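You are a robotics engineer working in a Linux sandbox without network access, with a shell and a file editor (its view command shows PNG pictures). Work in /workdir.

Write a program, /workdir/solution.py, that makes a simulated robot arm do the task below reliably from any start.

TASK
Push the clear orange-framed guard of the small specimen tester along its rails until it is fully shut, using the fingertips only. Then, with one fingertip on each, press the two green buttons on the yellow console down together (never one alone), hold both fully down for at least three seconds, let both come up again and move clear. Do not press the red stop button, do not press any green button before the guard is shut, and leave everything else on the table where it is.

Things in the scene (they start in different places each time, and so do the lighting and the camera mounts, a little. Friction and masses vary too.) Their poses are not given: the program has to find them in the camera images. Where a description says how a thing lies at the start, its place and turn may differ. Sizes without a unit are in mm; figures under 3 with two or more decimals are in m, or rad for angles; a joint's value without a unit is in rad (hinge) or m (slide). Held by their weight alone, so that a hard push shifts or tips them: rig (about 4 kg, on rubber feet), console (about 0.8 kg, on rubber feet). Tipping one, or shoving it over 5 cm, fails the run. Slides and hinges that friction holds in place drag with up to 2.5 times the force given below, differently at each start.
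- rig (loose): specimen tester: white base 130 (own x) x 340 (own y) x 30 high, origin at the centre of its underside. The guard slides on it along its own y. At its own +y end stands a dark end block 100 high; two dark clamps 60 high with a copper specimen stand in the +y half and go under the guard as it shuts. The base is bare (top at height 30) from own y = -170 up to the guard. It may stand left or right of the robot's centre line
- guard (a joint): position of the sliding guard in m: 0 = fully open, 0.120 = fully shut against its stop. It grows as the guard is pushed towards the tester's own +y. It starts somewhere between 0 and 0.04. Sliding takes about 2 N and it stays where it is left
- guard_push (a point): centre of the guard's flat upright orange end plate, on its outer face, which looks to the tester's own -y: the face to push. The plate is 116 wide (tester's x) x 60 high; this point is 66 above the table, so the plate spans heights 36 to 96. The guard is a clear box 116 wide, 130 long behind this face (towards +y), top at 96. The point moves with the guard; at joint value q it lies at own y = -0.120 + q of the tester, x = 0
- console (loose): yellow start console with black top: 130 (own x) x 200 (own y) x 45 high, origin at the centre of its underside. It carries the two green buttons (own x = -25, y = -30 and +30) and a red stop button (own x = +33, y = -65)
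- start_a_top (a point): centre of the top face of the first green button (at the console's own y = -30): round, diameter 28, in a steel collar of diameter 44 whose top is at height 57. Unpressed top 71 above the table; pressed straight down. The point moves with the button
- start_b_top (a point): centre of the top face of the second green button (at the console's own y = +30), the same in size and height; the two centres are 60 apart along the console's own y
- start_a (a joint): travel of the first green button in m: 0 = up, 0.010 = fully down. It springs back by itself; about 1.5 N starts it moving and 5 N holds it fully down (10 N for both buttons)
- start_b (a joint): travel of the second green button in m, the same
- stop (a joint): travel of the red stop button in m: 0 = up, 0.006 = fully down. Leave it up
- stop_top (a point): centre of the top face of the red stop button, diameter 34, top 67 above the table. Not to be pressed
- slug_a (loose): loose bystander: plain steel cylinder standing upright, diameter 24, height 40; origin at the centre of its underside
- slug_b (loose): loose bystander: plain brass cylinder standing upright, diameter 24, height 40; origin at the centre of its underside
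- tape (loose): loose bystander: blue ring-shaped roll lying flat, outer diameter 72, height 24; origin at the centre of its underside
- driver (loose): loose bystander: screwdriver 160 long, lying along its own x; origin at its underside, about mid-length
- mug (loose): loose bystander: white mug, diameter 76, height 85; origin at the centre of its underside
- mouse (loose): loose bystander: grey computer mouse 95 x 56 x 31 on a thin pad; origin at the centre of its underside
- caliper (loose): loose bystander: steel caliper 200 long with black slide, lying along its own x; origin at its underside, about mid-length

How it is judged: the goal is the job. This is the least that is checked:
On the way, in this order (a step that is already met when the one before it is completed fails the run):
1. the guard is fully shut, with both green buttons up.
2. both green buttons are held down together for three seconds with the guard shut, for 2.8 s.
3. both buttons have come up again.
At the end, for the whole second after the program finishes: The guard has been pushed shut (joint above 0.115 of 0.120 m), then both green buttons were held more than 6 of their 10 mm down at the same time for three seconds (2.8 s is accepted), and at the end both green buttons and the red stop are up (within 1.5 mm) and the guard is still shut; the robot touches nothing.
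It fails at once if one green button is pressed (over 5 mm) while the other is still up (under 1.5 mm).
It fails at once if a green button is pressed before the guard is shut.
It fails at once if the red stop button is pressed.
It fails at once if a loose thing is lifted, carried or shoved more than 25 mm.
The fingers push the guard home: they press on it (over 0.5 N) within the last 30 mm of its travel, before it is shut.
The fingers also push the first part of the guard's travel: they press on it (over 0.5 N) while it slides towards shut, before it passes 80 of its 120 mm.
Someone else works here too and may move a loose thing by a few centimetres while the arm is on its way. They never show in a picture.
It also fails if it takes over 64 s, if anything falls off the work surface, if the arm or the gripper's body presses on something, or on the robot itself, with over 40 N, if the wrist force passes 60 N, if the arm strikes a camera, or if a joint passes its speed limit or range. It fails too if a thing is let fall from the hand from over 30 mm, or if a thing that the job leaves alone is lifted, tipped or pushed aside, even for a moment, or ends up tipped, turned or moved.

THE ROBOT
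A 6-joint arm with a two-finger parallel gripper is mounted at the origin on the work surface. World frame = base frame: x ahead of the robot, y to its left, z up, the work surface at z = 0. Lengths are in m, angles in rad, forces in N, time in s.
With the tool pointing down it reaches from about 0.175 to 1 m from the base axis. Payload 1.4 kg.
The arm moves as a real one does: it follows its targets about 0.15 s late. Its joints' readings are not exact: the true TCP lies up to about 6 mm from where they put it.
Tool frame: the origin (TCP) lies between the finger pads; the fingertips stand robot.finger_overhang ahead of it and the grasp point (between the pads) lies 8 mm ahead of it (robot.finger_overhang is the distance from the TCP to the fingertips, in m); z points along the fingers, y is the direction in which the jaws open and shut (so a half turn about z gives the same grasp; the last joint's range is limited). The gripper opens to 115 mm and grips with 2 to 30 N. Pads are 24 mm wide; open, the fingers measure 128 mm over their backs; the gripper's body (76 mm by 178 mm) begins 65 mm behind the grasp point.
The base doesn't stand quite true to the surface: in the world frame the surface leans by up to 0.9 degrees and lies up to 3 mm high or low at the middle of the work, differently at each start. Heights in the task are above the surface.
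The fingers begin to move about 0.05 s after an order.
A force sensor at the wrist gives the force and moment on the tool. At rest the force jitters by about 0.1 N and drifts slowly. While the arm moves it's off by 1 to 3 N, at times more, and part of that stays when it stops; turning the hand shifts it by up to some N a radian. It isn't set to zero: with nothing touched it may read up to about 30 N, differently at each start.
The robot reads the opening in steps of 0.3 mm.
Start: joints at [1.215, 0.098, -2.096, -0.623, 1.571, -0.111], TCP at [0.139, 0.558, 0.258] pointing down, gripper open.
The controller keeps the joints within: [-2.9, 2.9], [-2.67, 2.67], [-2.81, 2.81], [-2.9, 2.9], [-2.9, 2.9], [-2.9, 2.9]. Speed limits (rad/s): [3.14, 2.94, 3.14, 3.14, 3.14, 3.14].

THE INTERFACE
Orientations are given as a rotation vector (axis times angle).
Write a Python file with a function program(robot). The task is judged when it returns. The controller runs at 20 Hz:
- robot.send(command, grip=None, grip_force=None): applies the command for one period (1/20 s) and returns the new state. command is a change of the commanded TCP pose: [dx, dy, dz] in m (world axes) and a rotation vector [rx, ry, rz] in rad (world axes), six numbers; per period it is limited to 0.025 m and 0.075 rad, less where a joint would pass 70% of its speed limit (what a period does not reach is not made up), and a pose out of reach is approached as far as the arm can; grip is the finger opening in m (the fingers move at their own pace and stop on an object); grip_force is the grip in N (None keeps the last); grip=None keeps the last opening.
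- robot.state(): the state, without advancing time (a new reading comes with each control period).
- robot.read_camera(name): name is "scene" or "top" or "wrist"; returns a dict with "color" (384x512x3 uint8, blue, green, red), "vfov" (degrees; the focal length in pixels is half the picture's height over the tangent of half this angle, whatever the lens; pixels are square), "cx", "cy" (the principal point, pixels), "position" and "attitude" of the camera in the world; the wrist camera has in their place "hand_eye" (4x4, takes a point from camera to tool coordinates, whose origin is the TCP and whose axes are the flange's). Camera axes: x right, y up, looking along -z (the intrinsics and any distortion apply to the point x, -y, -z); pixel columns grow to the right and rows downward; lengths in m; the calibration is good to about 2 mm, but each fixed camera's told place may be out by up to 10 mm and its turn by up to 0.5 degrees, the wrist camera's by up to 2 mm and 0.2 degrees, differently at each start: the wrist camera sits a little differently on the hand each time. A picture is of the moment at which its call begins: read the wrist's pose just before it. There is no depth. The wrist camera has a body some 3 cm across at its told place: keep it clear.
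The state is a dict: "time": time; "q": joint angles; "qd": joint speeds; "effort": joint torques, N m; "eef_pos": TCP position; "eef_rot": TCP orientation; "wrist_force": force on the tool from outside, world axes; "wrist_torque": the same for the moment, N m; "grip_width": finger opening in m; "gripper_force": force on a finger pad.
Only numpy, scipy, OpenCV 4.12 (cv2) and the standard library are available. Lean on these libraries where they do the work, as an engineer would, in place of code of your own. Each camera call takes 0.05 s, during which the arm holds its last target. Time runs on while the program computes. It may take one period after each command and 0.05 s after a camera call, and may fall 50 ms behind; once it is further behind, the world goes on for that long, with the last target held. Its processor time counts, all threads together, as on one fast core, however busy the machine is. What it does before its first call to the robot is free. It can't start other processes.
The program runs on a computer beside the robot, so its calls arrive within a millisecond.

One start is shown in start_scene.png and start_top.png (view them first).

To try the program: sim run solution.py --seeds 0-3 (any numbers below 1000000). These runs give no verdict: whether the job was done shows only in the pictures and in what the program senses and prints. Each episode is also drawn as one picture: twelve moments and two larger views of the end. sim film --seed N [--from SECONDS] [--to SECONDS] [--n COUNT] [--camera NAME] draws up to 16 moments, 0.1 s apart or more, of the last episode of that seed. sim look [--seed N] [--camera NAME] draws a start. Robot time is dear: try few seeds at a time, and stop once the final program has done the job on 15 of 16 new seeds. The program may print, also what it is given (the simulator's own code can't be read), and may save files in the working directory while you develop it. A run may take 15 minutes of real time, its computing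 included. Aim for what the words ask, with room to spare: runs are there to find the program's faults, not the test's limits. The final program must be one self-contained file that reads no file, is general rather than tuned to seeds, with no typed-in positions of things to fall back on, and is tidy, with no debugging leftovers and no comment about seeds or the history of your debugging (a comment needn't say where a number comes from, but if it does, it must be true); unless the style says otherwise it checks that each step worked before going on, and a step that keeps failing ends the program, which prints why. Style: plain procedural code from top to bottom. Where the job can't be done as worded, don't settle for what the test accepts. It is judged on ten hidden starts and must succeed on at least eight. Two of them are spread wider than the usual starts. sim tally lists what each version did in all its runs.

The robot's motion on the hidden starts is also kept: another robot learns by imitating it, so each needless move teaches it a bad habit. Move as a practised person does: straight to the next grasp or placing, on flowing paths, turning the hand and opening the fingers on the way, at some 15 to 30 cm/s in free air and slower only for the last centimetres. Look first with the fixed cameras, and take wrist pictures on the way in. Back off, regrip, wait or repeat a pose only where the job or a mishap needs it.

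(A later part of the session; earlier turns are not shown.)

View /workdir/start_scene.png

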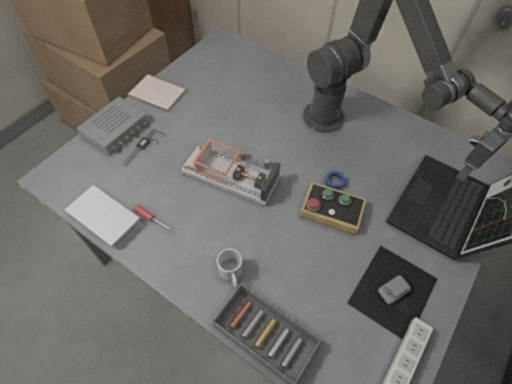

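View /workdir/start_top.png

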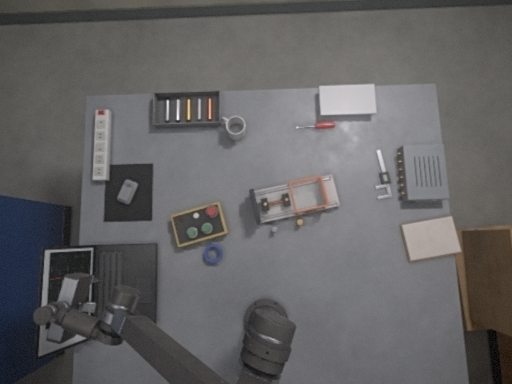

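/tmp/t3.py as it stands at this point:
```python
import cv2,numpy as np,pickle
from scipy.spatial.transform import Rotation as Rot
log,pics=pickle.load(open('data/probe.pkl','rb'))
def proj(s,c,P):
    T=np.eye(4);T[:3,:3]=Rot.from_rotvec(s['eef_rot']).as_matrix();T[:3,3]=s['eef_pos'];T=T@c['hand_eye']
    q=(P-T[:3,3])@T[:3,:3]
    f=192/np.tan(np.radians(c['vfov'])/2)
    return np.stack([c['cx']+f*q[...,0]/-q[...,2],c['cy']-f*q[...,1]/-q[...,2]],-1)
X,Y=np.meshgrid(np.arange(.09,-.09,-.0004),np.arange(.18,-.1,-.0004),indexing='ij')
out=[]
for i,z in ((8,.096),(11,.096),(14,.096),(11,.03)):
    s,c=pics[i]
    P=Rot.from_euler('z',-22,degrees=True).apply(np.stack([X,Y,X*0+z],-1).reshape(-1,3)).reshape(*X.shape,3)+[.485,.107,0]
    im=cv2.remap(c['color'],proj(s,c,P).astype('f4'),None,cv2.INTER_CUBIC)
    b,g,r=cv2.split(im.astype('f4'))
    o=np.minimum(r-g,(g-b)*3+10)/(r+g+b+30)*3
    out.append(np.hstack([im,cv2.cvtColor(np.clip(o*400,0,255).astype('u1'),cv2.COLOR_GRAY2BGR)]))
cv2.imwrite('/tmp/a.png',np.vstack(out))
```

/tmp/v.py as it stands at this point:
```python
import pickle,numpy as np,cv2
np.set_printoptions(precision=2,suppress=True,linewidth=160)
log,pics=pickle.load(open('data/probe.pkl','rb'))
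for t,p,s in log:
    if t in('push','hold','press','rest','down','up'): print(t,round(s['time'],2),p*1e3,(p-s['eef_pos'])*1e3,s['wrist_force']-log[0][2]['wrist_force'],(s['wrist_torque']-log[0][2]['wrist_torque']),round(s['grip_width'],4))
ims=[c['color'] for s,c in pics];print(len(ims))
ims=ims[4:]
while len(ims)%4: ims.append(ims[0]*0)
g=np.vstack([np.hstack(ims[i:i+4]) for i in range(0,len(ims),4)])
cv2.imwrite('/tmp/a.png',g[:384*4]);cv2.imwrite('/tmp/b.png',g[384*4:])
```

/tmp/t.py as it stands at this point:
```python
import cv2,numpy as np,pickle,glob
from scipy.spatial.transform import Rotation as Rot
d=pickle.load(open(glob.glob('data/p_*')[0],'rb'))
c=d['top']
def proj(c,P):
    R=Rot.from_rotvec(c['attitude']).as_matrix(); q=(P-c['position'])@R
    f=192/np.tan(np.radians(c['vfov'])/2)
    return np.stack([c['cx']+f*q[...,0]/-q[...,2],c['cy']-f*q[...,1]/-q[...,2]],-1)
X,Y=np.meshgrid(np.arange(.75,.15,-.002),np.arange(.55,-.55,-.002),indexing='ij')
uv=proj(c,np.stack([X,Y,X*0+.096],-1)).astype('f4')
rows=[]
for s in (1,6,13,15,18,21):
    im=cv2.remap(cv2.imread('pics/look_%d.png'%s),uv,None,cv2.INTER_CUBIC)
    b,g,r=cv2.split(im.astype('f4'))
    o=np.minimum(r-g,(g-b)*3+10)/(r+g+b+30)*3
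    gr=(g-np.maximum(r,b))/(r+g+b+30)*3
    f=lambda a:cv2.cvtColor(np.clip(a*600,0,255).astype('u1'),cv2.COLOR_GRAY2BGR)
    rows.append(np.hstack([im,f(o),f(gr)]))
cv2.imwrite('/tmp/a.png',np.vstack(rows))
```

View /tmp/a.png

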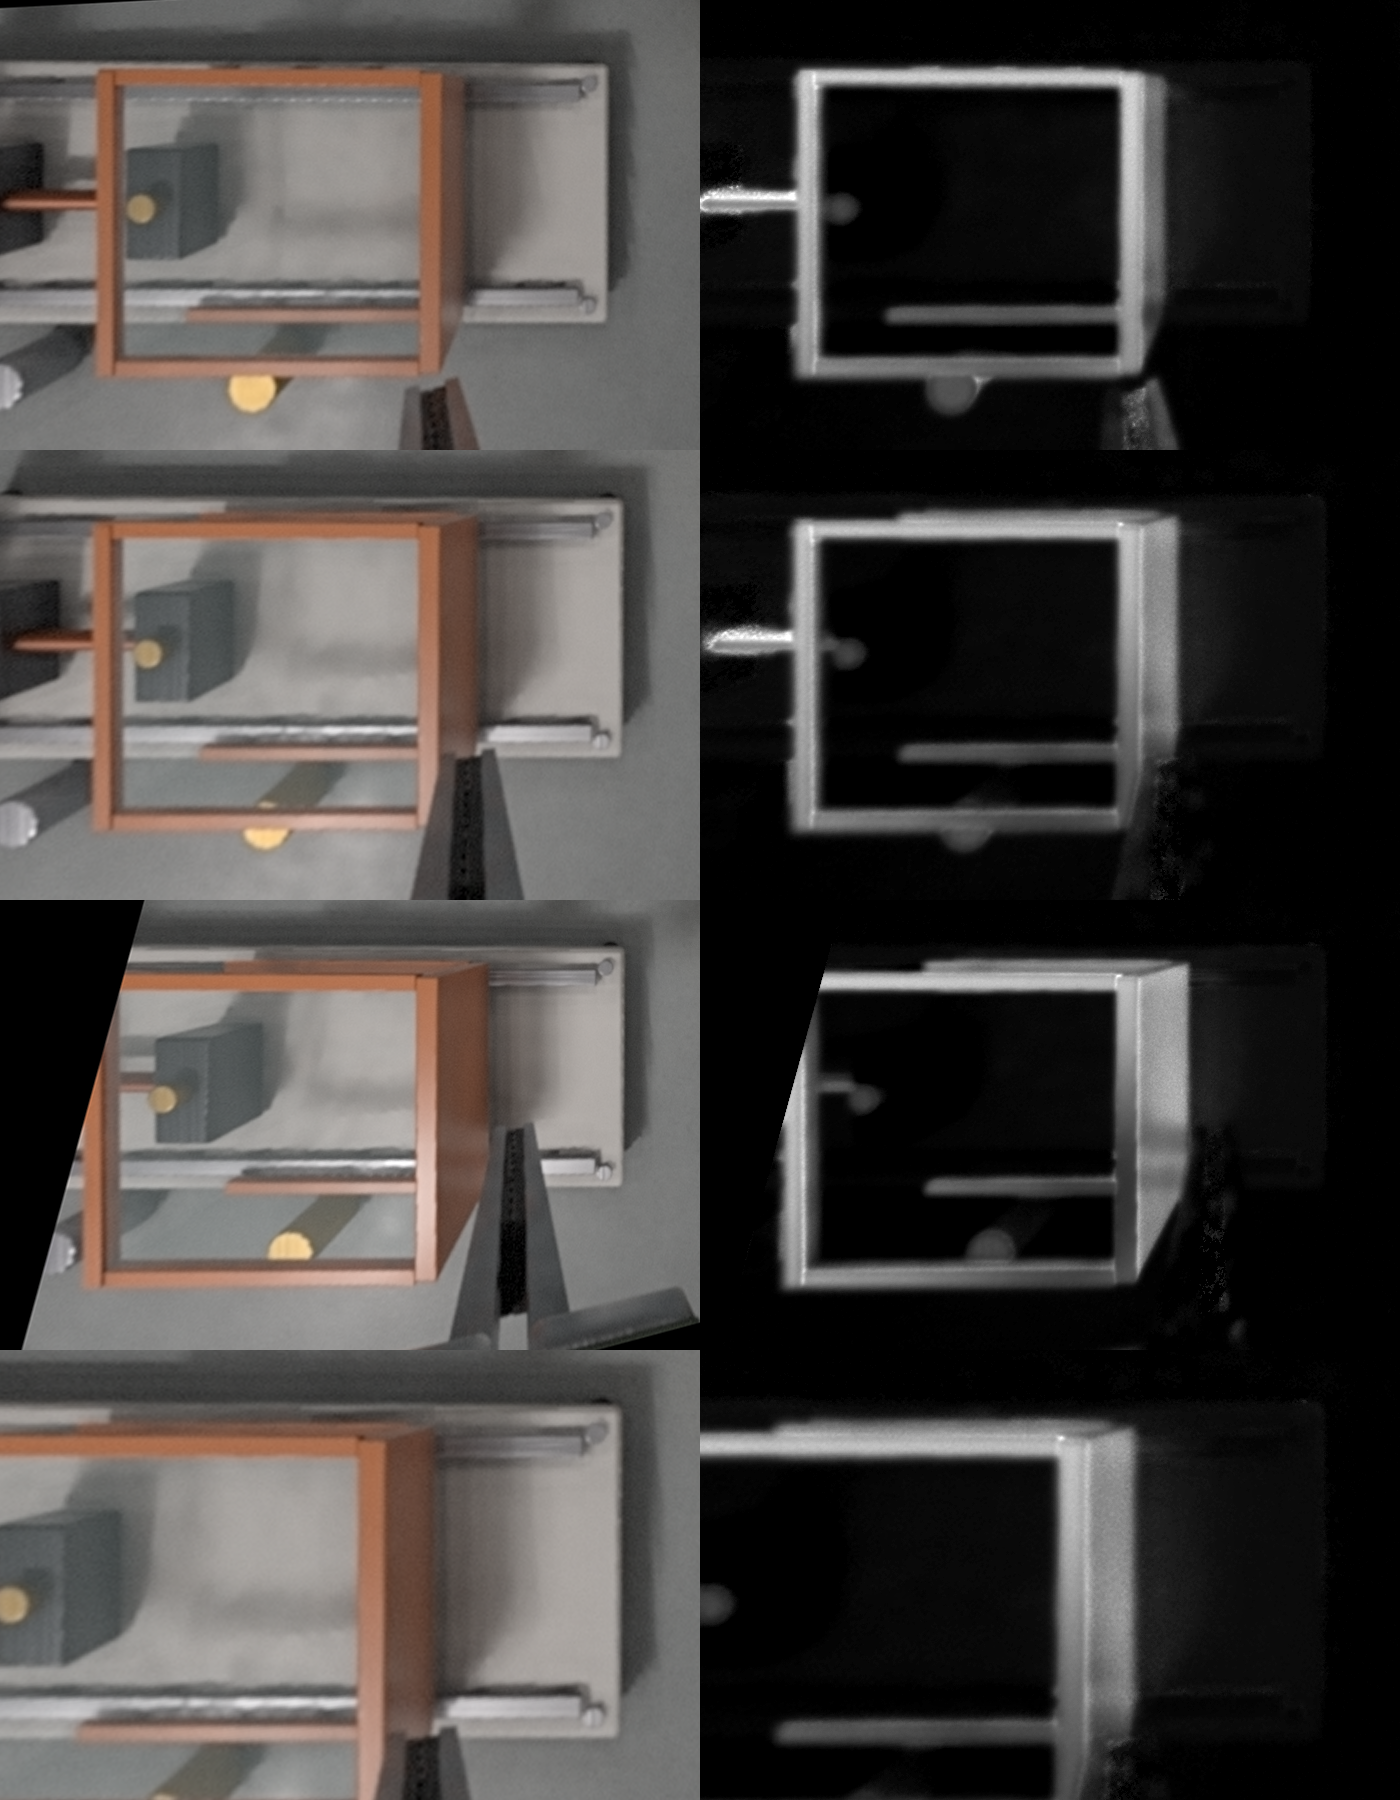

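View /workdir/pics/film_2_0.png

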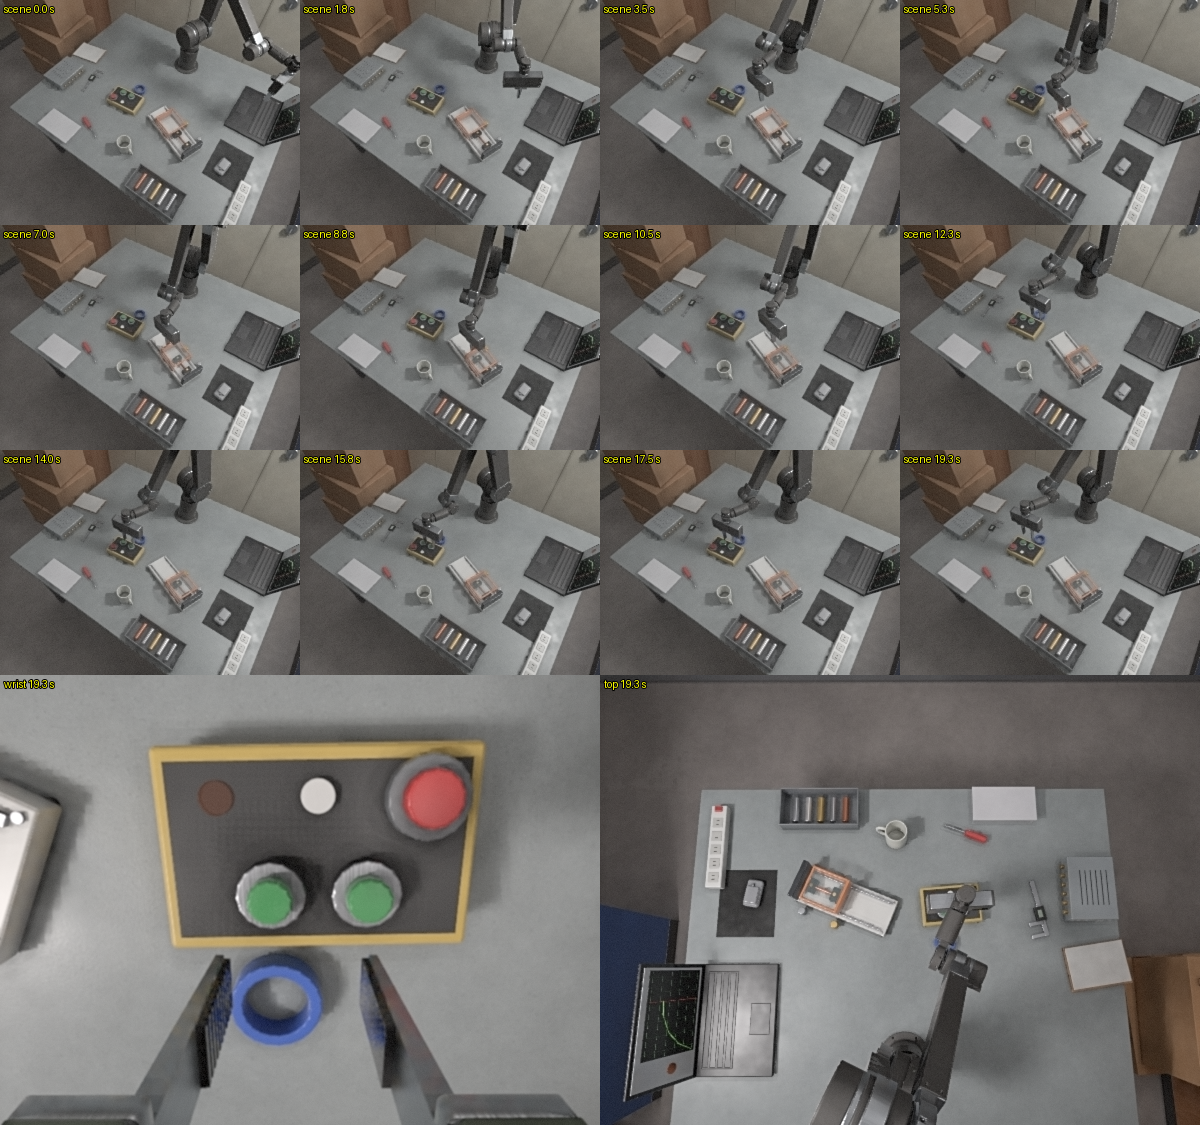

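```bash
cd /workdir; cat > /tmp/t4.py <<'E'
exec(open('/tmp/t3.py').read().split('X,Y=')[0])
np.set_printoptions(precision=4,suppress=True)
Rz=Rot.from_euler('z',-22,degrees=True);O=np.array([.485,.107,0])
def ray(s,c,uv):
    T=np.eye(4);T[:3,:3]=Rot.from_rotvec(s['eef_rot']).as_matrix();T[:3,3]=s['eef_pos'];T=T@c['hand_eye']
    f=192/np.tan(np.radians(c['vfov'])/2)
    d=T[:3,:3]@[(uv[0]-c['cx'])/f,-(uv[1]-c['cy'])/f,-1]
    return T[:3,3],d/np.linalg.norm(d)
def tri(obs):
    A=0;b=0
    for i,uv in obs:
        o,d=ray(*pics[i],uv);M=np.eye(3)-np.outer(d,d);A=A+M;b=b+M@o
    P=np.linalg.solve(A,b)
    return Rz.inv().apply(P-O),[np.round(proj(*pics[i],P)-uv,1) for i,uv in obs]
print('near knob',tri([(8,(118,122)),(11,(101,171)),(14,(38,195)),(18,(171,247)),(21,(207,198))]))
print('far knob',tri([(7,(69,17)),(8,(32,108)),(11,(21,165)),(18,(25,228)),(21,(95,189))]))
X,Y=np.meshgrid(np.arange(.09,-.09,-.0004),np.arange(.32,-.1,-.0004),indexing='ij')
out=[]
for i,z in ((8,.06),(23,.06),(23,.1),(23,.03)):
    s,c=pics[i]
    P=Rz.apply(np.stack([X,Y,X*0+z],-1).reshape(-1,3)).reshape(*X.shape,3)+O
    out.append(cv2.remap(c['color'],proj(s,c,P).astype('f4'),None,cv2.INTER_CUBIC))
cv2.imwrite('/tmp/a.png',(255*(np.vstack(out)/255)**.7).astype('u1'))
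for i in range(26,39):
    s,c=pics[i];b,g,r=cv2.split(c['color'].astype('f4'))
    m=((g-np.maximum(r,b))/(r+g+b+30)*3>.15).astype('u1')
    cs=[cv2.convexHull(k) for k in cv2.findContours(m,0,1)[0] if cv2.contourArea(k)>100]
    if len(cs)!=2: continue
    P=[]
    for k in cs:
        M=cv2.moments(k);o,d=ray(s,c,(M['m10']/M['m00'],M['m01']/M['m00']));P.append(d/-d[2])
    h=.06/np.linalg.norm(P[0]-P[1]); d=P[0]-P[1]
    print(i,s['eef_pos'],o+h*(P[0]+P[1])/2,np.degrees(np.arctan(d[0]/d[1])))
for t,p,s in log:
    if t=='hold' and s['time']<10: print(Rz.inv().apply(s['eef_pos']+Rot.from_rotvec(s['eef_rot']).apply([0,0,.019])-O))
E
python3 /tmp/t4.py
```

View /tmp/a.png

```text
near knob (array([0.0024, 0.1376, 0.0752]), [array([-0.3, -0. ]), array([-0. ,  1.2]), array([-0.6, -0.7]), array([ 0.1, -1.8]), array([0.7, 0.4])])
far knob (array([0.0036, 0.222 , 0.0774]), [array([0.8, 0.6]), array([-2. ,  0.3]), array([-0.6,  0.5]), array([ 0.6, -0.6]), array([ 1.6, -1.3])])
27 [ 0.484  -0.072   0.1761] [ 0.4829 -0.1654  0.0715] -4.944911907987645
28 [ 0.4773 -0.1257  0.1729] [ 0.4829 -0.1657  0.0715] -4.967440017663319
29 [ 0.4756 -0.1511  0.1706] [ 0.4829 -0.1657  0.0717] -4.834416804091102
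30 [ 0.4759 -0.1513  0.1602] [ 0.4828 -0.1658  0.0712] -4.677248513259043
31 [ 0.4754 -0.1513  0.1417] [ 0.4829 -0.1657  0.0714] -4.787833242719689
32 [ 0.4753 -0.1513  0.1229] [ 0.4828 -0.1656  0.0713] -5.133968253495178
33 [ 0.4751 -0.1512  0.1094] [ 0.4836 -0.1648  0.0739] -6.057835278574079
34 [ 0.4753 -0.1513  0.1064] [ 0.4838 -0.1649  0.0738] -6.161508829377025
35 [ 0.4771 -0.152   0.0844] [ 0.487  -0.166   0.0686] -6.427262352411065
36 [ 0.4768 -0.152   0.0884] [ 0.4867 -0.166   0.0704] -6.259128861857998
37 [ 0.4734 -0.1505  0.1187] [ 0.4844 -0.1663  0.0712] -5.0494440839425705
38 [ 0.4744 -0.1509  0.1565] [ 0.4847 -0.1665  0.0722] -4.811701340167654
[0.0002 0.0984 0.0706]
[0.0002 0.0985 0.0706]
[0.0002 0.0986 0.0706]
```

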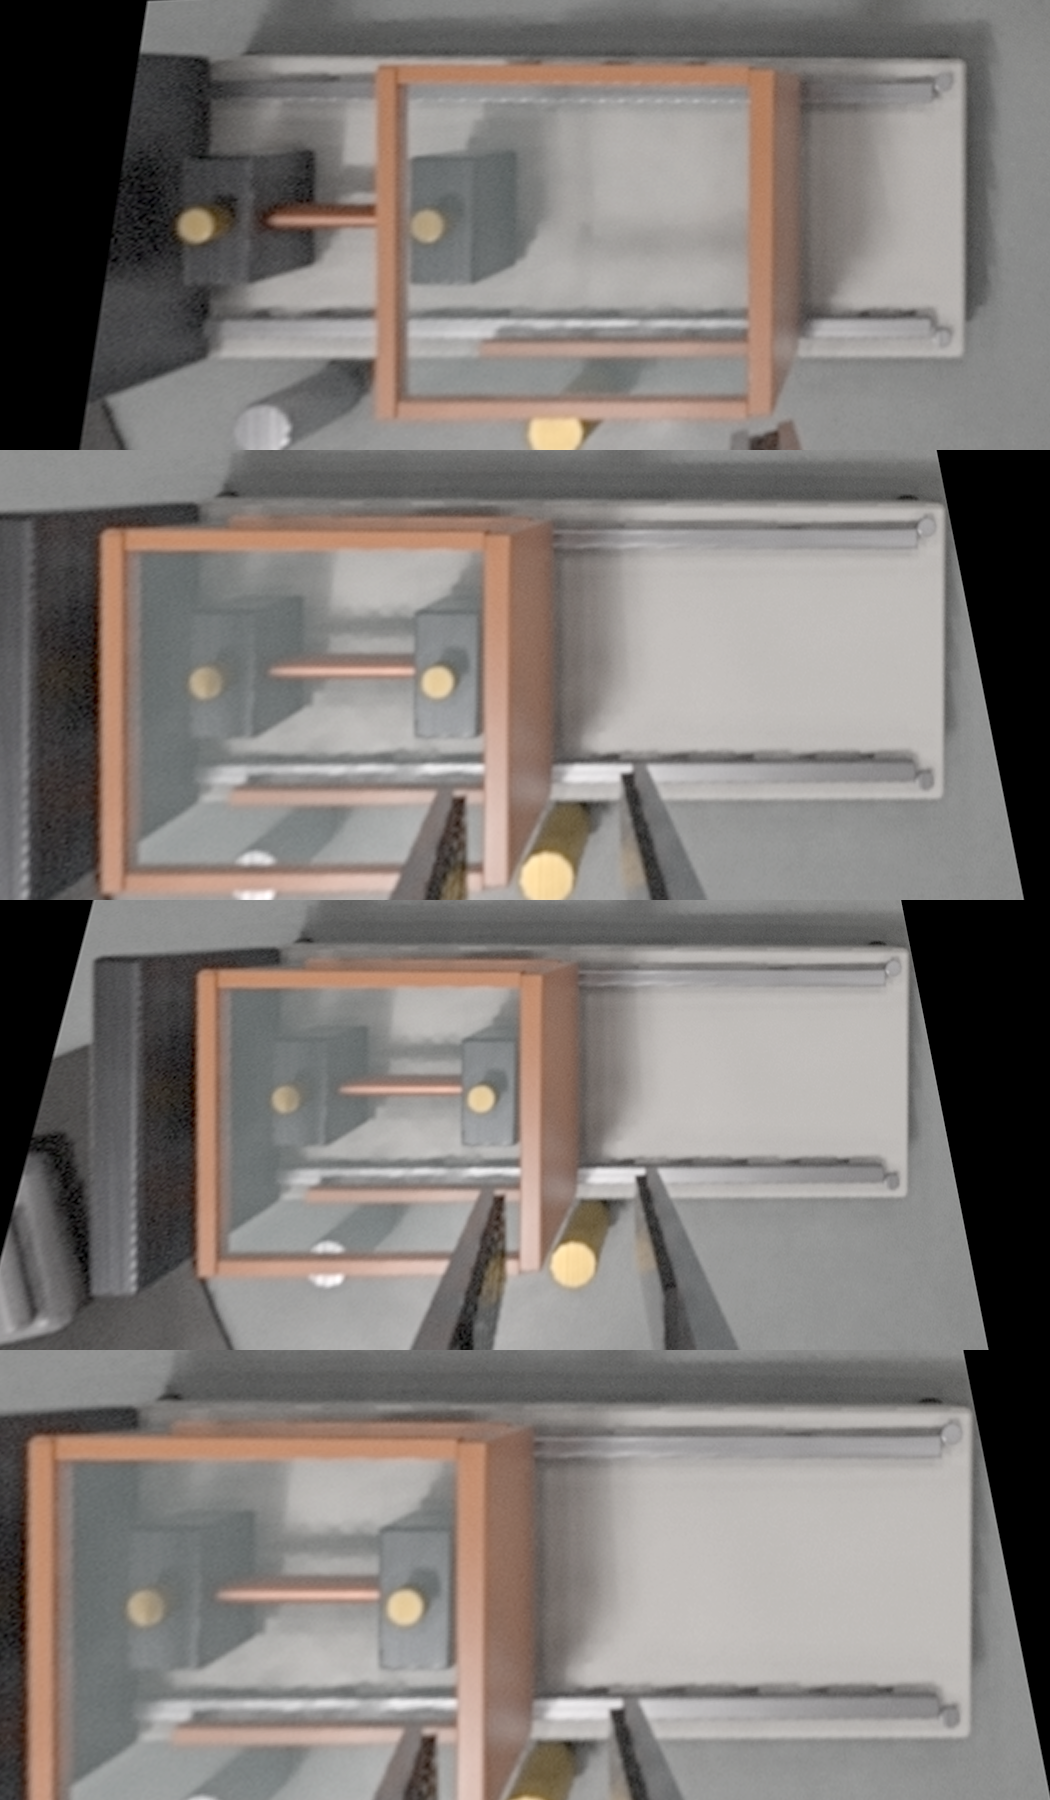

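```bash
cd /workdir; cat > solution.py <<'E'
"""Push the tester's guard shut, then hold both green start buttons down together.

The fixed cameras find the tester and the console, the wrist camera follows each
of them on the way in, and the wrist force tells when the guard and the buttons
have reached their stops. Lengths are in m, angles in rad, forces in N.

A pose is an array that begins with x, y, z, yaw. The guard's pose lies at the
middle of its end plate's top outer edge and has the travel left as a fifth
number. The buttons' pose lies midway between their two top faces.
"""
from itertools import combinations

import cv2
import numpy as np
from scipy.interpolate import BSpline
from scipy.ndimage import gaussian_filter1d
from scipy.spatial.transform import Rotation

cv2.setNumThreads(1)

UP = np.array([0.0, 0.0, 1.0])
PERIOD = 0.05
TRIES = 3

# The robot
ARM_REACH = 1.0
FINGER_THICKNESS = 0.0065
SENSOR_TO_TIP = 0.205
MAX_STEP, MAX_TURN = 0.024, 0.07

# The tester, along its own y and above the table
GUARD_TOP, GUARD_HALF_WIDTH, GUARD_LENGTH, GUARD_TRAVEL = 0.096, 0.058, 0.132, 0.120
PLATE_THICKNESS = 0.008
BASE_TOP, BASE_REAR = 0.030, -0.170
CLAMP_TOP, KNOB_TOP, CLAMP_YS = 0.060, 0.071, (0.034, 0.118)
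BLOCK_TOP, BLOCK_Y = 0.100, 0.162

# The console
BUTTON_TOP, BUTTON_SPACING, BUTTON_TRAVEL = 0.071, 0.060, 0.010
GREEN_CENTRE_DEPTH = 0.005  # the side shows too, so the green patch centres below the top

# Motion
AIR_SPEED, PUSH_SPEED, TOUCH_SPEED, PRESS_SPEED, CREEP_SPEED = 0.27, 0.12, 0.07, 0.035, 0.010
ACCELERATION, BRAKING, TURN_SPEED = 0.6, 0.35, 1.15
PUSH_TILT = 0.26  # the fingertips lead, so only they meet the plate
PUSH_DEPTH = 0.028  # of the fingertips below the guard's top
STOP_TOLERANCE = 0.007  # between where a stop is expected and where it is felt

# Contact
STOP_FORCE, JAM_FORCE = 6.0, 12.0
SPRING_FORCE, SEATED_FORCE, HOLD_FORCE = 5.0, 6.2, 9.0  # on each button
HOLD_TIME = 3.3


# ---------------------------------------------------------------- geometry

def to_world(pose, points):
    """Carry points from the frame of a pose into the world."""
    c, s = np.cos(pose[3]), np.sin(pose[3])
    return np.asarray(points) @ np.array([[c, s, 0], [-s, c, 0], [0, 0, 1]]) + pose[:3]


def forward(pose):
    """The world direction of a pose's own +y."""
    return np.array([-np.sin(pose[3]), np.cos(pose[3]), 0.0])


def grid(xs, ys, zs):
    return np.stack(np.meshgrid(xs, ys, zs, indexing="ij"), -1).reshape(-1, 3)


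def nearest_half_turn(yaw, reference):
    """The yaw, give or take half turns, that lies closest to the reference."""
    return yaw - np.pi * np.round((yaw - reference) / np.pi)


# ---------------------------------------------------------------- pictures

def look(robot, name):
    """Take a picture and return its colour layers with the camera's geometry."""
    state = robot.state()
    shot = robot.read_camera(name)
    if name == "wrist":
        tool = Rotation.from_rotvec(state["eef_rot"]).as_matrix()
        axes = tool @ shot["hand_eye"][:3, :3]
        origin = state["eef_pos"] + tool @ shot["hand_eye"][:3, 3]
    else:
        axes = Rotation.from_rotvec(shot["attitude"]).as_matrix()
        origin = np.asarray(shot["position"])
    focal = shot["color"].shape[0] / 2 / np.tan(np.radians(shot["vfov"]) / 2)
    lens = np.array([[focal, 0, shot["cx"]], [0, focal, shot["cy"]], [0, 0, 1]])
    b, g, r = cv2.split(shot["color"].astype(np.float32))
    grey = (r + g + b) / 3 + 10
    return {
        "origin": origin,
        "matrix": lens @ np.diag([1, -1, -1]) @ axes.T,
        "grey": grey,
        "orange": np.clip(np.minimum(r - g, 3 * (g - b) + 10) / grey / 0.3, 0, 1),
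        "brass": (np.minimum(r, g) - b) / grey,
        "green": cv2.blur((g - np.maximum(r, b)) / grey, (3, 3)),
    }


def project(view, points):
    rays = (points - view["origin"]) @ view["matrix"].T
    return rays[..., :2] / rays[..., 2:]


def in_view(view, points):
    pixels = project(view, points)
    return bool(np.all((pixels > 0) & (pixels < np.array(view["grey"].shape[::-1]) - 1)))


def sample(view, layer, points):
    """A colour layer's values at world points, zero outside the picture."""
    pixels = project(view, points).astype(np.float32).reshape(len(points), -1, 2)
    return cv2.remap(view[layer], pixels, None, cv2.INTER_LINEAR).reshape(points.shape[:-1])


# ---------------------------------------------------------------- finding the tester

def frame_template(cell):
    """The guard from above: positive on its orange frame, negative beside it.

    Returns the template (rows along own y) and the own x, y of its first cell.
    Nothing counts behind the plate, where its face may show.
    """
    xs, ys = np.arange(-0.072, 0.0721, cell), np.arange(0.0, 0.148, cell)
    x, y = np.meshgrid(xs, ys)
    outside = np.maximum.reduce([abs(x) - GUARD_HALF_WIDTH, y - GUARD_LENGTH, PLATE_THICKNESS / 2 - y])
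    bars = np.clip((0.0035 - abs(outside)) / cell + 0.5, 0, 1)
    beside = np.clip((0.011 - abs(outside)) / cell + 0.5, 0, 1) - bars
    beside[y < PLATE_THICKNESS / 2] = 0
    return (bars / bars.sum() - beside / beside.sum()).astype(np.float32), np.array([xs[0], ys[0]])


def match_frame(view, guess, reach, turns, cell):
    """The guard's pose, near a guess, at which its frame best fits the orange."""
    template, first = frame_template(cell)
    margin = int(reach / cell)
    size = (template.shape[1] + 2 * margin, template.shape[0] + 2 * margin)
    best_score, best = -np.inf, None
    for turn in turns:
        pose = guess.copy()
        pose[3] += turn
        pose[:3] = to_world(guess, [0, GUARD_LENGTH / 2, 0]) - forward(pose) * GUARD_LENGTH / 2
        corner = to_world(pose, [*(first - margin * cell), 0])
        across, along = to_world(pose, [[cell, 0, 0], [0, cell, 0]]) - pose[:3]
        homography = view["matrix"] @ np.column_stack([across, along, corner - view["origin"]])
        flat = cv2.warpPerspective(view["orange"], homography, size,
                                   flags=cv2.INTER_LINEAR | cv2.WARP_INVERSE_MAP)
        _, score, _, (column, row) = cv2.minMaxLoc(cv2.matchTemplate(flat, template, cv2.TM_CCORR))
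        if score > best_score:
            pose[:3] += (column - margin) * across + (row - margin) * along
            best_score, best = score, pose
    return best


def frame_shows(view, guard):
    """Whether the plate's top and two more of the frame's bars show at this pose."""
    w, back, front = GUARD_HALF_WIDTH, PLATE_THICKNESS / 2, GUARD_LENGTH
    corners = np.array([[-w, back, 0], [w, back, 0], [w, front, 0], [-w, front, 0]])
    bars = np.linspace(corners, np.roll(corners, -1, axis=0), 15)
    shows = np.median(sample(view, "orange", to_world(guard, bars)), axis=0) > 0.35
    window = to_world(guard, grid([-0.035, -0.02, 0.02, 0.035], [0.05, 0.07, 0.09, 0.11], [0]))
    return shows[0] and shows.sum() >= 3 and np.median(sample(view, "orange", window)) < 0.35


def fit_travel(view, guard):
    """How well the clamps and the end block fit ahead of the guard, and the travel left."""
    lefts = np.arange(-0.004, GUARD_TRAVEL + 0.005, 0.001)

    def mean(layer, points):
        own = points - GUARD_TOP * UP + lefts[:, None, None] * [0, 1, 0]
        return sample(view, layer, to_world(guard, own)).mean(axis=1)

    clamp_ys = np.add.outer(CLAMP_YS, [-0.009, 0, 0.009]).ravel()
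    clamps = mean("grey", grid([-0.017, 0.017], clamp_ys, [CLAMP_TOP]))
    block = mean("grey", grid(np.linspace(-0.05, 0.05, 7), BLOCK_Y + np.array([-0.005, 0, 0.005]), [BLOCK_TOP]))
    base = mean("grey", grid([-0.03, -0.015, 0.015, 0.03], [-0.16, -0.01, 0.0, 0.07, 0.08], [BASE_TOP]))
    knobs = mean("brass", grid([0], CLAMP_YS, [KNOB_TOP]))
    knob_shine = mean("grey", grid([0], CLAMP_YS, [KNOB_TOP]))
    score = (base + knob_shine - clamps - np.maximum(block, clamps)) / (base + knob_shine + clamps + block + 1) + knobs
    return score.max(), lefts[score.argmax()]


def find_guard(view):
    """Search the space in front of the arm for the guard. Returns its pose or None."""
    centre = np.array([ARM_REACH / 2, 0, GUARD_TOP, 0, 0])
    rough = match_frame(view, centre, 0.55 * ARM_REACH, np.radians(np.arange(0, 90, 7.5)), 0.004)
    best_score, best = 0.25, None
    for quarter in np.radians([0, 90, 180, 270]):
        guard = match_frame(view, rough, 0.016, quarter + np.radians(np.arange(-8, 9, 2)), 0.002)
        score, guard[4] = fit_travel(view, guard)
        if score > best_score and frame_shows(view, guard):
            best_score, best = score, guard
    return best


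def track_guard(view, last):
    """The guard's pose from a wrist picture, or None."""
    guard = match_frame(view, last, 0.08, np.radians(np.arange(-20, 21, 5)), 0.004)
    guard = match_frame(view, guard, 0.008, np.radians(np.arange(-4, 4.1, 1)), 0.0015)
    if not frame_shows(view, guard):
        return None
    # The white base's rear edge gives the travel left more exactly.
    shifts = np.arange(-0.014, 0.014, 0.0005)
    strip = grid(np.linspace(-0.038, 0.038, 20), BASE_REAR + last[4] + shifts, [BASE_TOP - GUARD_TOP])
    strip = to_world(guard, strip).reshape(-1, len(shifts), 3)
    if in_view(view, strip):
        slope = gaussian_filter1d(np.log(sample(view, "grey", strip)), 2, order=1)
        rise = np.median(slope, axis=0)
        if rise.max() > 0.02:
            guard[4] += shifts[rise.argmax()]
    return guard


# ---------------------------------------------------------------- finding the buttons

def green_discs(view):
    """Button-sized green patches, each as its ray (of unit drop) and its greenness."""
    green = view["green"]
    mask = (green > 0.06) & (green > 0.5 * cv2.dilate(green, np.ones((15, 15))))
    inverse = np.linalg.inv(view["matrix"])
    height = view["origin"][2] - BUTTON_TOP
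    discs = []
    for contour in cv2.findContours(mask.astype(np.uint8), cv2.RETR_EXTERNAL, cv2.CHAIN_APPROX_SIMPLE)[0]:
        hull = cv2.convexHull(contour)[:, 0]
        moments = cv2.moments(hull)
        if moments["m00"] < 8 or cv2.contourArea(contour) < 0.7 * moments["m00"]:
            continue
        centre = np.array([moments["m10"], moments["m01"]]) / moments["m00"]
        pixels = np.vstack([centre, hull])
        rays = np.column_stack([pixels, np.ones(len(pixels))]) @ inverse.T
        rays /= -rays[:, 2:]
        sides = cv2.minAreaRect((height * rays[1:, :2]).astype(np.float32))[1]
        if min(sides) > 0.012 and max(sides) < 0.05 and in_view(view, view["origin"] + 1.0 * rays + 0 * UP):
            discs.append((rays[0], green[int(centre[1] + 0.5), int(centre[0] + 0.5)], min(sides)))
    return discs


def button_pairs(view, min_width):
    """Poses of pairs of green discs, greenest first. Their spacing gives their height."""
    pairs = []
    discs = [disc for disc in green_discs(view) if disc[2] > min_width]
    for (a, green_a, _), (b, green_b, _) in combinations(discs, 2):
        drop = BUTTON_SPACING / np.linalg.norm(a - b)
        middle = view["origin"] + drop * (a + b) / 2 + GREEN_CENTRE_DEPTH * UP
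        pairs.append((min(green_a, green_b), np.r_[middle, np.arctan2(a[0] - b[0], b[1] - a[1])]))
    return [pose for _, pose in sorted(pairs, key=lambda pair: -pair[0])]


def find_buttons(view):
    """Search a picture for the green buttons. Returns their pose or None."""
    for pose in button_pairs(view, 0.012):
        scale = (view["origin"][2] - BUTTON_TOP) / (view["origin"][2] - pose[2])
        pose[:3] = view["origin"] + scale * (pose[:3] - view["origin"])
        if abs(scale - 1) < 0.15 and pose[0] > 0 and np.hypot(*pose[:2]) < ARM_REACH:
            return pose
    return None


def track_buttons(view, last):
    """The buttons' pose from a wrist picture, or None."""
    for pose in button_pairs(view, 0.024):
        if abs(pose[2] - BUTTON_TOP) < 0.02 and np.linalg.norm(pose[:2] - last[:2]) < 0.12:
            pose[3] = nearest_half_turn(pose[3], last[3])
            return pose
    return None


def locate(robot, find):
    """Try one camera after another until the thing is found."""
    for name in ("top", "scene", "wrist"):
        pose = find(look(robot, name))
        if pose is not None:
            return pose
    return None


# ---------------------------------------------------------------- moving

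def fingertips(robot):
    """The measured point midway between the fingertips."""
    state = robot.state()
    return state["eef_pos"] + Rotation.from_rotvec(state["eef_rot"]).apply(robot.finger_overhang * UP)


def command(robot, arm, tip, turn, grip=None):
    """Send the fingertips towards a pose for one period, and keep account in arm."""
    spin = (turn * arm["turn"].inv()).as_rotvec()
    spin *= MAX_TURN / max(np.linalg.norm(spin), MAX_TURN)
    turn = Rotation.from_rotvec(spin) * arm["turn"]
    swing = robot.finger_overhang * (turn.apply(UP) - arm["turn"].apply(UP))
    step = tip - arm["tip"] - swing
    step *= MAX_STEP / max(np.linalg.norm(step), MAX_STEP)
    state = robot.send(np.r_[step, spin], grip=grip)
    arm["tip"], arm["turn"] = arm["tip"] + step + swing, turn
    arm["loads"].append(np.r_[state["wrist_force"], state["wrist_torque"]])


def recent_load(arm):
    """The wrist's force and moment, averaged over the last few periods."""
    return np.mean(arm["loads"][-4:], axis=0)


def hand_turn(pose, tilt, bearing):
    """Fingers down and leaning to the pose's +y, jaws along that y, camera outwards."""
    flip = nearest_half_turn(pose[3], bearing) - pose[3]
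    return Rotation.from_euler("ZXZ", [pose[3], np.pi + tilt, flip])


def braking_speed(distance, end_speed):
    return np.sqrt(end_speed ** 2 + 2 * BRAKING * max(distance, 0.0))


def curve(points):
    """A smooth path shaped by control points, and the length along it at each sample."""
    degree = min(3, len(points) - 1)
    knots = np.r_[np.zeros(degree), np.linspace(0, 1, len(points) - degree + 1), np.ones(degree)]
    path = BSpline(knots, np.array(points), degree)(np.linspace(0, 1, 200))
    return path, np.r_[0, np.cumsum(np.linalg.norm(np.diff(path, axis=0), axis=1))]


def approach(robot, arm, lead, target, route, tilt, grip, end_speed, track):
    """Fly through the lead points and along a route given in the target's frame.

    The route follows the target as the wrist camera sees it. The hand only goes
    down to the target while it is in sight and still. Returns the target's last
    pose, or None if it was not seen.
    """
    start, start_turn = [arm["tip"], *lead], arm["turn"]
    bearing = np.arctan2(target[1], target[0])
    bearing = nearest_half_turn(target[3], bearing)
    aim, samples = target.copy(), np.arange(200)
    place, speed, misses, waited, tick, pictured = 0.0, 0.0, TRIES, 0.0, 0, False
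    while place < samples[-1]:
        # A picture holds the arm for a period, which the steps around it make up.
        tick += 1
        near = np.linalg.norm(arm["tip"][:2] - target[:2]) < 0.17
        picture = near and tick % 3 == 0 and arm["tip"][2] > max(target[2] + 0.015, 0)
        dt = PERIOD * (1 + 0.5 * picture + 0.5 * pictured)
        aim += (target - aim) * min(dt / 0.2, 0.15 * dt / max(np.linalg.norm((target - aim)[:3]), 1e-6))

        path, lengths = curve([*start, *to_world(aim, route)])
        done = np.interp(place, samples, lengths)
        spin = (hand_turn(aim, tilt, bearing) * start_turn.inv()).as_rotvec()
        gate = lengths[np.flatnonzero(path[:, 2] > aim[2] + 0.035)[-1]]
        limit = min(AIR_SPEED, braking_speed(lengths[-1] - done, end_speed))
        if done < gate:
            limit = min(limit, TURN_SPEED * gate / (1.5 * np.linalg.norm(spin) + 1e-6))
        if np.linalg.norm((target - aim)[:2]) > 0.005 or (misses >= 2 and done <= gate + 0.01):
            limit = min(limit, braking_speed(gate - done, 0.0))
        speed = np.clip(limit, speed - 2 * ACCELERATION * dt, speed + ACCELERATION * dt)
        waited = waited + dt if speed < 0.005 else 0.0
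        if waited > 1.0:
            return None

        done += speed * dt
        place = np.interp(done, lengths, samples)
        tip = np.array([np.interp(place, samples, axis) for axis in path.T])
        share = min(done / gate, 1.0)
        turn = Rotation.from_rotvec(spin * share ** 2 * (3 - 2 * share)) * start_turn
        command(robot, arm, tip, turn, grip if tip[2] > GUARD_TOP + 0.03 else None)

        pictured = picture
        if picture:
            seen = track(look(robot, "wrist"), target)
            misses, target = (misses + 1, target) if seen is None else (0, seen)
    arm["speed"] = speed
    return aim


def withdraw(robot, arm, lead):
    """Move through the lead points and come to rest at the last."""
    path, lengths = curve([arm["tip"], *lead])
    done, speed = 0.0, 0.0
    while done < lengths[-1]:
        speed = min(AIR_SPEED, speed + ACCELERATION * PERIOD, braking_speed(lengths[-1] - done, CREEP_SPEED))
        done += speed * PERIOD
        command(robot, arm, np.array([np.interp(done, lengths, axis) for axis in path.T]), arm["turn"])


# ---------------------------------------------------------------- the guard

def way_off_guard(arm, guard):
    """Lead points that take the fingertips back from the plate and up."""
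    back = -forward(guard)
    return [arm["tip"] + 0.015 * back, arm["tip"] + 0.02 * back + 0.06 * UP, arm["tip"] + 0.02 * back + 0.11 * UP]


def push_speed(to_stop):
    return min(PUSH_SPEED, braking_speed(to_stop - STOP_TOLERANCE - 0.003, CREEP_SPEED))


def push_guard(robot, arm, guard):
    """Push until the guard is felt to stop. Returns what went wrong, or None."""
    ahead = forward(guard)
    stop = guard[:3] @ ahead + guard[4] - FINGER_THICKNESS
    free, speed, drags = recent_load(arm), arm["speed"], []
    while arm["tip"] @ ahead < stop + STOP_TOLERANCE + 0.003:
        speed = min(speed + ACCELERATION * PERIOD, push_speed(stop - arm["tip"] @ ahead))
        command(robot, arm, arm["tip"] + speed * PERIOD * ahead, arm["turn"])
        drags.append((free - arm["loads"][-1])[:3] @ ahead)
        short = stop - fingertips(robot) @ ahead
        at_stop = short < STOP_TOLERANCE
        if drags[-1] > (np.median(drags[-12:]) + STOP_FORCE if at_stop else JAM_FORCE):
            lead = (arm["tip"] - fingertips(robot)) @ ahead
            command(robot, arm, arm["tip"] - lead * ahead, arm["turn"])
            if not at_stop:
                return f"it stuck {1000 * short:.0f} mm short of its stop"
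            print(f"Guard shut: stop felt {-1000 * short:+.1f} mm from where it was expected.")
            return None
    return "no stop was felt at the end of its travel"


def shut_guard(robot, arm, guard):
    """Come down behind the plate and push it home. Returns the guard's pose, or None."""
    route = [[0, -0.025, 0.115], [0, -0.048, 0.04], [0, -0.045, -PUSH_DEPTH], [0, -0.016, -PUSH_DEPTH]]
    for attempt in range(TRIES):
        if attempt:
            guard = locate(robot, find_guard)
        if guard is None:
            fault = "no camera shows it"
            continue
        end_speed = min(TOUCH_SPEED, push_speed(guard[4]))
        seen = approach(robot, arm, [], guard, route, PUSH_TILT, 0.0, end_speed, track_guard)
        fault = "the wrist camera did not show it" if seen is None else push_guard(robot, arm, seen)
        if fault is None:
            return seen
        print(f"Guard, try {attempt + 1}: {fault}.")
        withdraw(robot, arm, way_off_guard(arm, guard))
    print(f"Giving up: the guard could not be shut, as {fault}.")
    return None


# ---------------------------------------------------------------- the buttons

def finger_forces(arm, free):
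    """The upward force on the fingertips at the hand's +y and at its -y."""
    load = arm["loads"][-1] - free
    moment = load[3:] - np.cross(arm["turn"].apply(SENSOR_TO_TIP * UP), load[:3])
    difference = -moment @ arm["turn"].apply([1, 0, 0]) / BUTTON_SPACING
    return load[2] / 2 + np.array([difference, -difference])


def press_buttons(robot, arm, buttons):
    """Press both buttons onto their stops and hold them. Returns what went wrong, or None."""
    bottom = buttons[2] - BUTTON_TRAVEL
    free, level = recent_load(arm), arm["turn"]
    while finger_forces(arm, free).mean() < SEATED_FORCE:
        if arm["tip"][2] < bottom - STOP_TOLERANCE:
            return "no stop was felt under the fingertips"
        speed = np.interp(arm["tip"][2] - bottom, [0.003, 0.007], [CREEP_SPEED, PRESS_SPEED])
        command(robot, arm, arm["tip"] - speed * PERIOD * UP, level)
    short = fingertips(robot)[2] - bottom
    if short > 0.005:
        return f"the fingertips stopped {1000 * short:.0f} mm too high"

    # A fingertip that carries more than the spring's force has its button on the stop.
    # The hand rolls a little to share the load, since the console may lean.
    held, roll = 0.0, 0.0
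    for _ in range(int(2 * HOLD_TIME / PERIOD)):
        forces = finger_forces(arm, free)
        held = held + PERIOD if forces.min() > SPRING_FORCE else 0.0
        if held > HOLD_TIME:
            print(f"Buttons held for {held:.1f} s with {forces[0]:.1f} and {forces[1]:.1f} N, "
                  f"{-1000 * short:+.1f} mm from the expected depth.")
            return None
        roll = np.clip(roll - 0.0003 * (forces[0] - forces[1]), -0.025, 0.025)
        rise = np.clip(3e-5 * (forces.mean() - HOLD_FORCE), -0.0002, 0.0002)
        command(robot, arm, arm["tip"] + rise * UP, level * Rotation.from_rotvec([roll, 0, 0]))
    return "they did not both stay on their stops"


def work_buttons(robot, arm, buttons, lead):
    """Press, hold and release the buttons. Returns their pose, or None."""
    route = [[0, 0, 0.125], [0, 0, 0.06], [0, 0, 0.005]]
    opening = BUTTON_SPACING - FINGER_THICKNESS
    for attempt in range(TRIES):
        if attempt:
            buttons, lead = locate(robot, find_buttons), []
        if buttons is None:
            fault = "no camera shows them"
            continue
        seen = approach(robot, arm, lead, buttons, route, 0.0, opening, PRESS_SPEED, track_buttons)
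        if seen is None:
            fault = "the wrist camera did not show them"
        elif abs(robot.state()["grip_width"] - opening) > 0.003:
            fault = "the fingers did not open to their spacing"
        else:
            fault = press_buttons(robot, arm, seen)
        withdraw(robot, arm, [arm["tip"] + 0.1 * UP])
        if fault is None:
            return seen
        print(f"Buttons, try {attempt + 1}: {fault}.")
    print(f"Giving up: the buttons could not be held down, as {fault}.")
    return None


# ---------------------------------------------------------------- the job

def program(robot):
    view = look(robot, "top")
    guard, buttons = find_guard(view), find_buttons(view)
    for _ in range(TRIES):
        guard = locate(robot, find_guard) if guard is None else guard
        buttons = locate(robot, find_buttons) if buttons is None else buttons
    if guard is None or buttons is None:
        print(f"Giving up: no camera shows the {'guard' if guard is None else 'green buttons'}.")
        return

    arm = {"tip": fingertips(robot), "turn": Rotation.from_rotvec(robot.state()["eef_rot"]),
           "speed": 0.0, "loads": []}
    guard = shut_guard(robot, arm, guard)
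    if guard is None:
        return

    buttons = work_buttons(robot, arm, buttons, way_off_guard(arm, guard))
    if buttons is None:
        return

    for _ in range(TRIES):
        released = track_buttons(look(robot, "wrist"), buttons)
        if released is not None and abs(released[2] - buttons[2]) < 0.003:
            print("Done: both buttons are up again and the hand is clear.")
            return
    print("The hand is clear, but the buttons were not seen to come up again.")
E
for s in $(seq 25 90); do sim look --seed $s --camera top >/dev/null; done
cat > /tmp/off.py <<'E'
import sys,time,pickle,glob,cv2,numpy as np
sys.path.insert(0,'/workdir')
import solution as S
np.set_printoptions(precision=4,suppress=True,linewidth=160)
class Fake:
    def __init__(s,st,c): s.st=st;s.c=c
    def state(s): return s.st
    def read_camera(s,n): return s.c
def view(st,c): return S.look(Fake(st,c),'wrist' if 'hand_eye' in c else 'top')
E
cat > /tmp/t5.py <<'E'
exec(open('/tmp/off.py').read())
d=pickle.load(open(glob.glob('data/p_*')[0],'rb'))
for n in('top','scene'):
    v=view(None,d[n]);t=time.time();print(n,S.find_guard(v),S.find_buttons(v),time.time()-t)
g=S.find_guard(view(None,d['top']));b=S.find_buttons(view(None,d['top']))
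log,pics=pickle.load(open('data/probe.pkl','rb'))
for i,(s,c) in enumerate(pics):
    t=time.time();v=view(s,c);r=S.track_guard(v,g) if i<18 else S.track_buttons(v,b)
    print(i,r,None if r is None or i>=18 else r[:3]+S.forward(r)*r[4],round(time.time()-t,3))
tiles=[]
for k in range(1,91):
    c=dict(d['top']);c['color']=cv2.imread('pics/look_%d.png'%k);v=view(None,c)
    g=S.find_guard(v);b=S.find_buttons(v)
    if g is None or b is None: print(k,'FAIL',g,b);continue
    sc=[]
    for q in (0,90,180,270):
        sc.append(S.fit_travel(v,S.match_frame(v,g,.016,np.radians([q]),.002))[0])
    print(k,g,b,np.array(sc))
    P=S.to_world(g,S.grid(np.arange(.08,-.08,-.0012),np.arange(.32,-.1,-.0012),[-.025])).reshape(134,-1,3)
    im=cv2.remap(c['color'],S.project(v,P).astype('f4'),None,cv2.INTER_CUBIC)
    for y in S.CLAMP_YS:
        x=int(round((.32-y-g[4])/.0012));cv2.line(im,(x,40),(x,58),(0,255,0));cv2.line(im,(x,76),(x,94),(0,255,0))
    cv2.putText(im,str(k),(2,12),0,.4,(0,255,255));tiles.append(im)
while len(tiles)%6: tiles.append(tiles[0]*0)
cv2.imwrite('/tmp/a.png',np.vstack([np.hstack(tiles[i:i+6]) for i in range(0,len(tiles),6)]))
E
python3 /tmp/t5.py
```

View /tmp/a.png

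```text
top None [ 0.4863 -0.1626  0.071  -3.0615] 0.08343243598937988
scene None [ 0.4663 -0.1653  0.071  -3.0631] 0.07646298408508301
Traceback (most recent call last):
  File "/tmp/t5.py", line 8, in <module>
    t=time.time();v=view(s,c);r=S.track_guard(v,g) if i<18 else S.track_buttons(v,b)
                                ~~~~~~~~~~~~~^^^^^
  File "/workdir/solution.py", line 202, in track_guard
    guard = match_frame(view, last, 0.08, np.radians(np.arange(-20, 21, 5)), 0.004)
  File "/workdir/solution.py", line 144, in match_frame
    pose = guess.copy()
           ^^^^^^^^^^
AttributeError: 'NoneType' object has no attribute 'copy'
```

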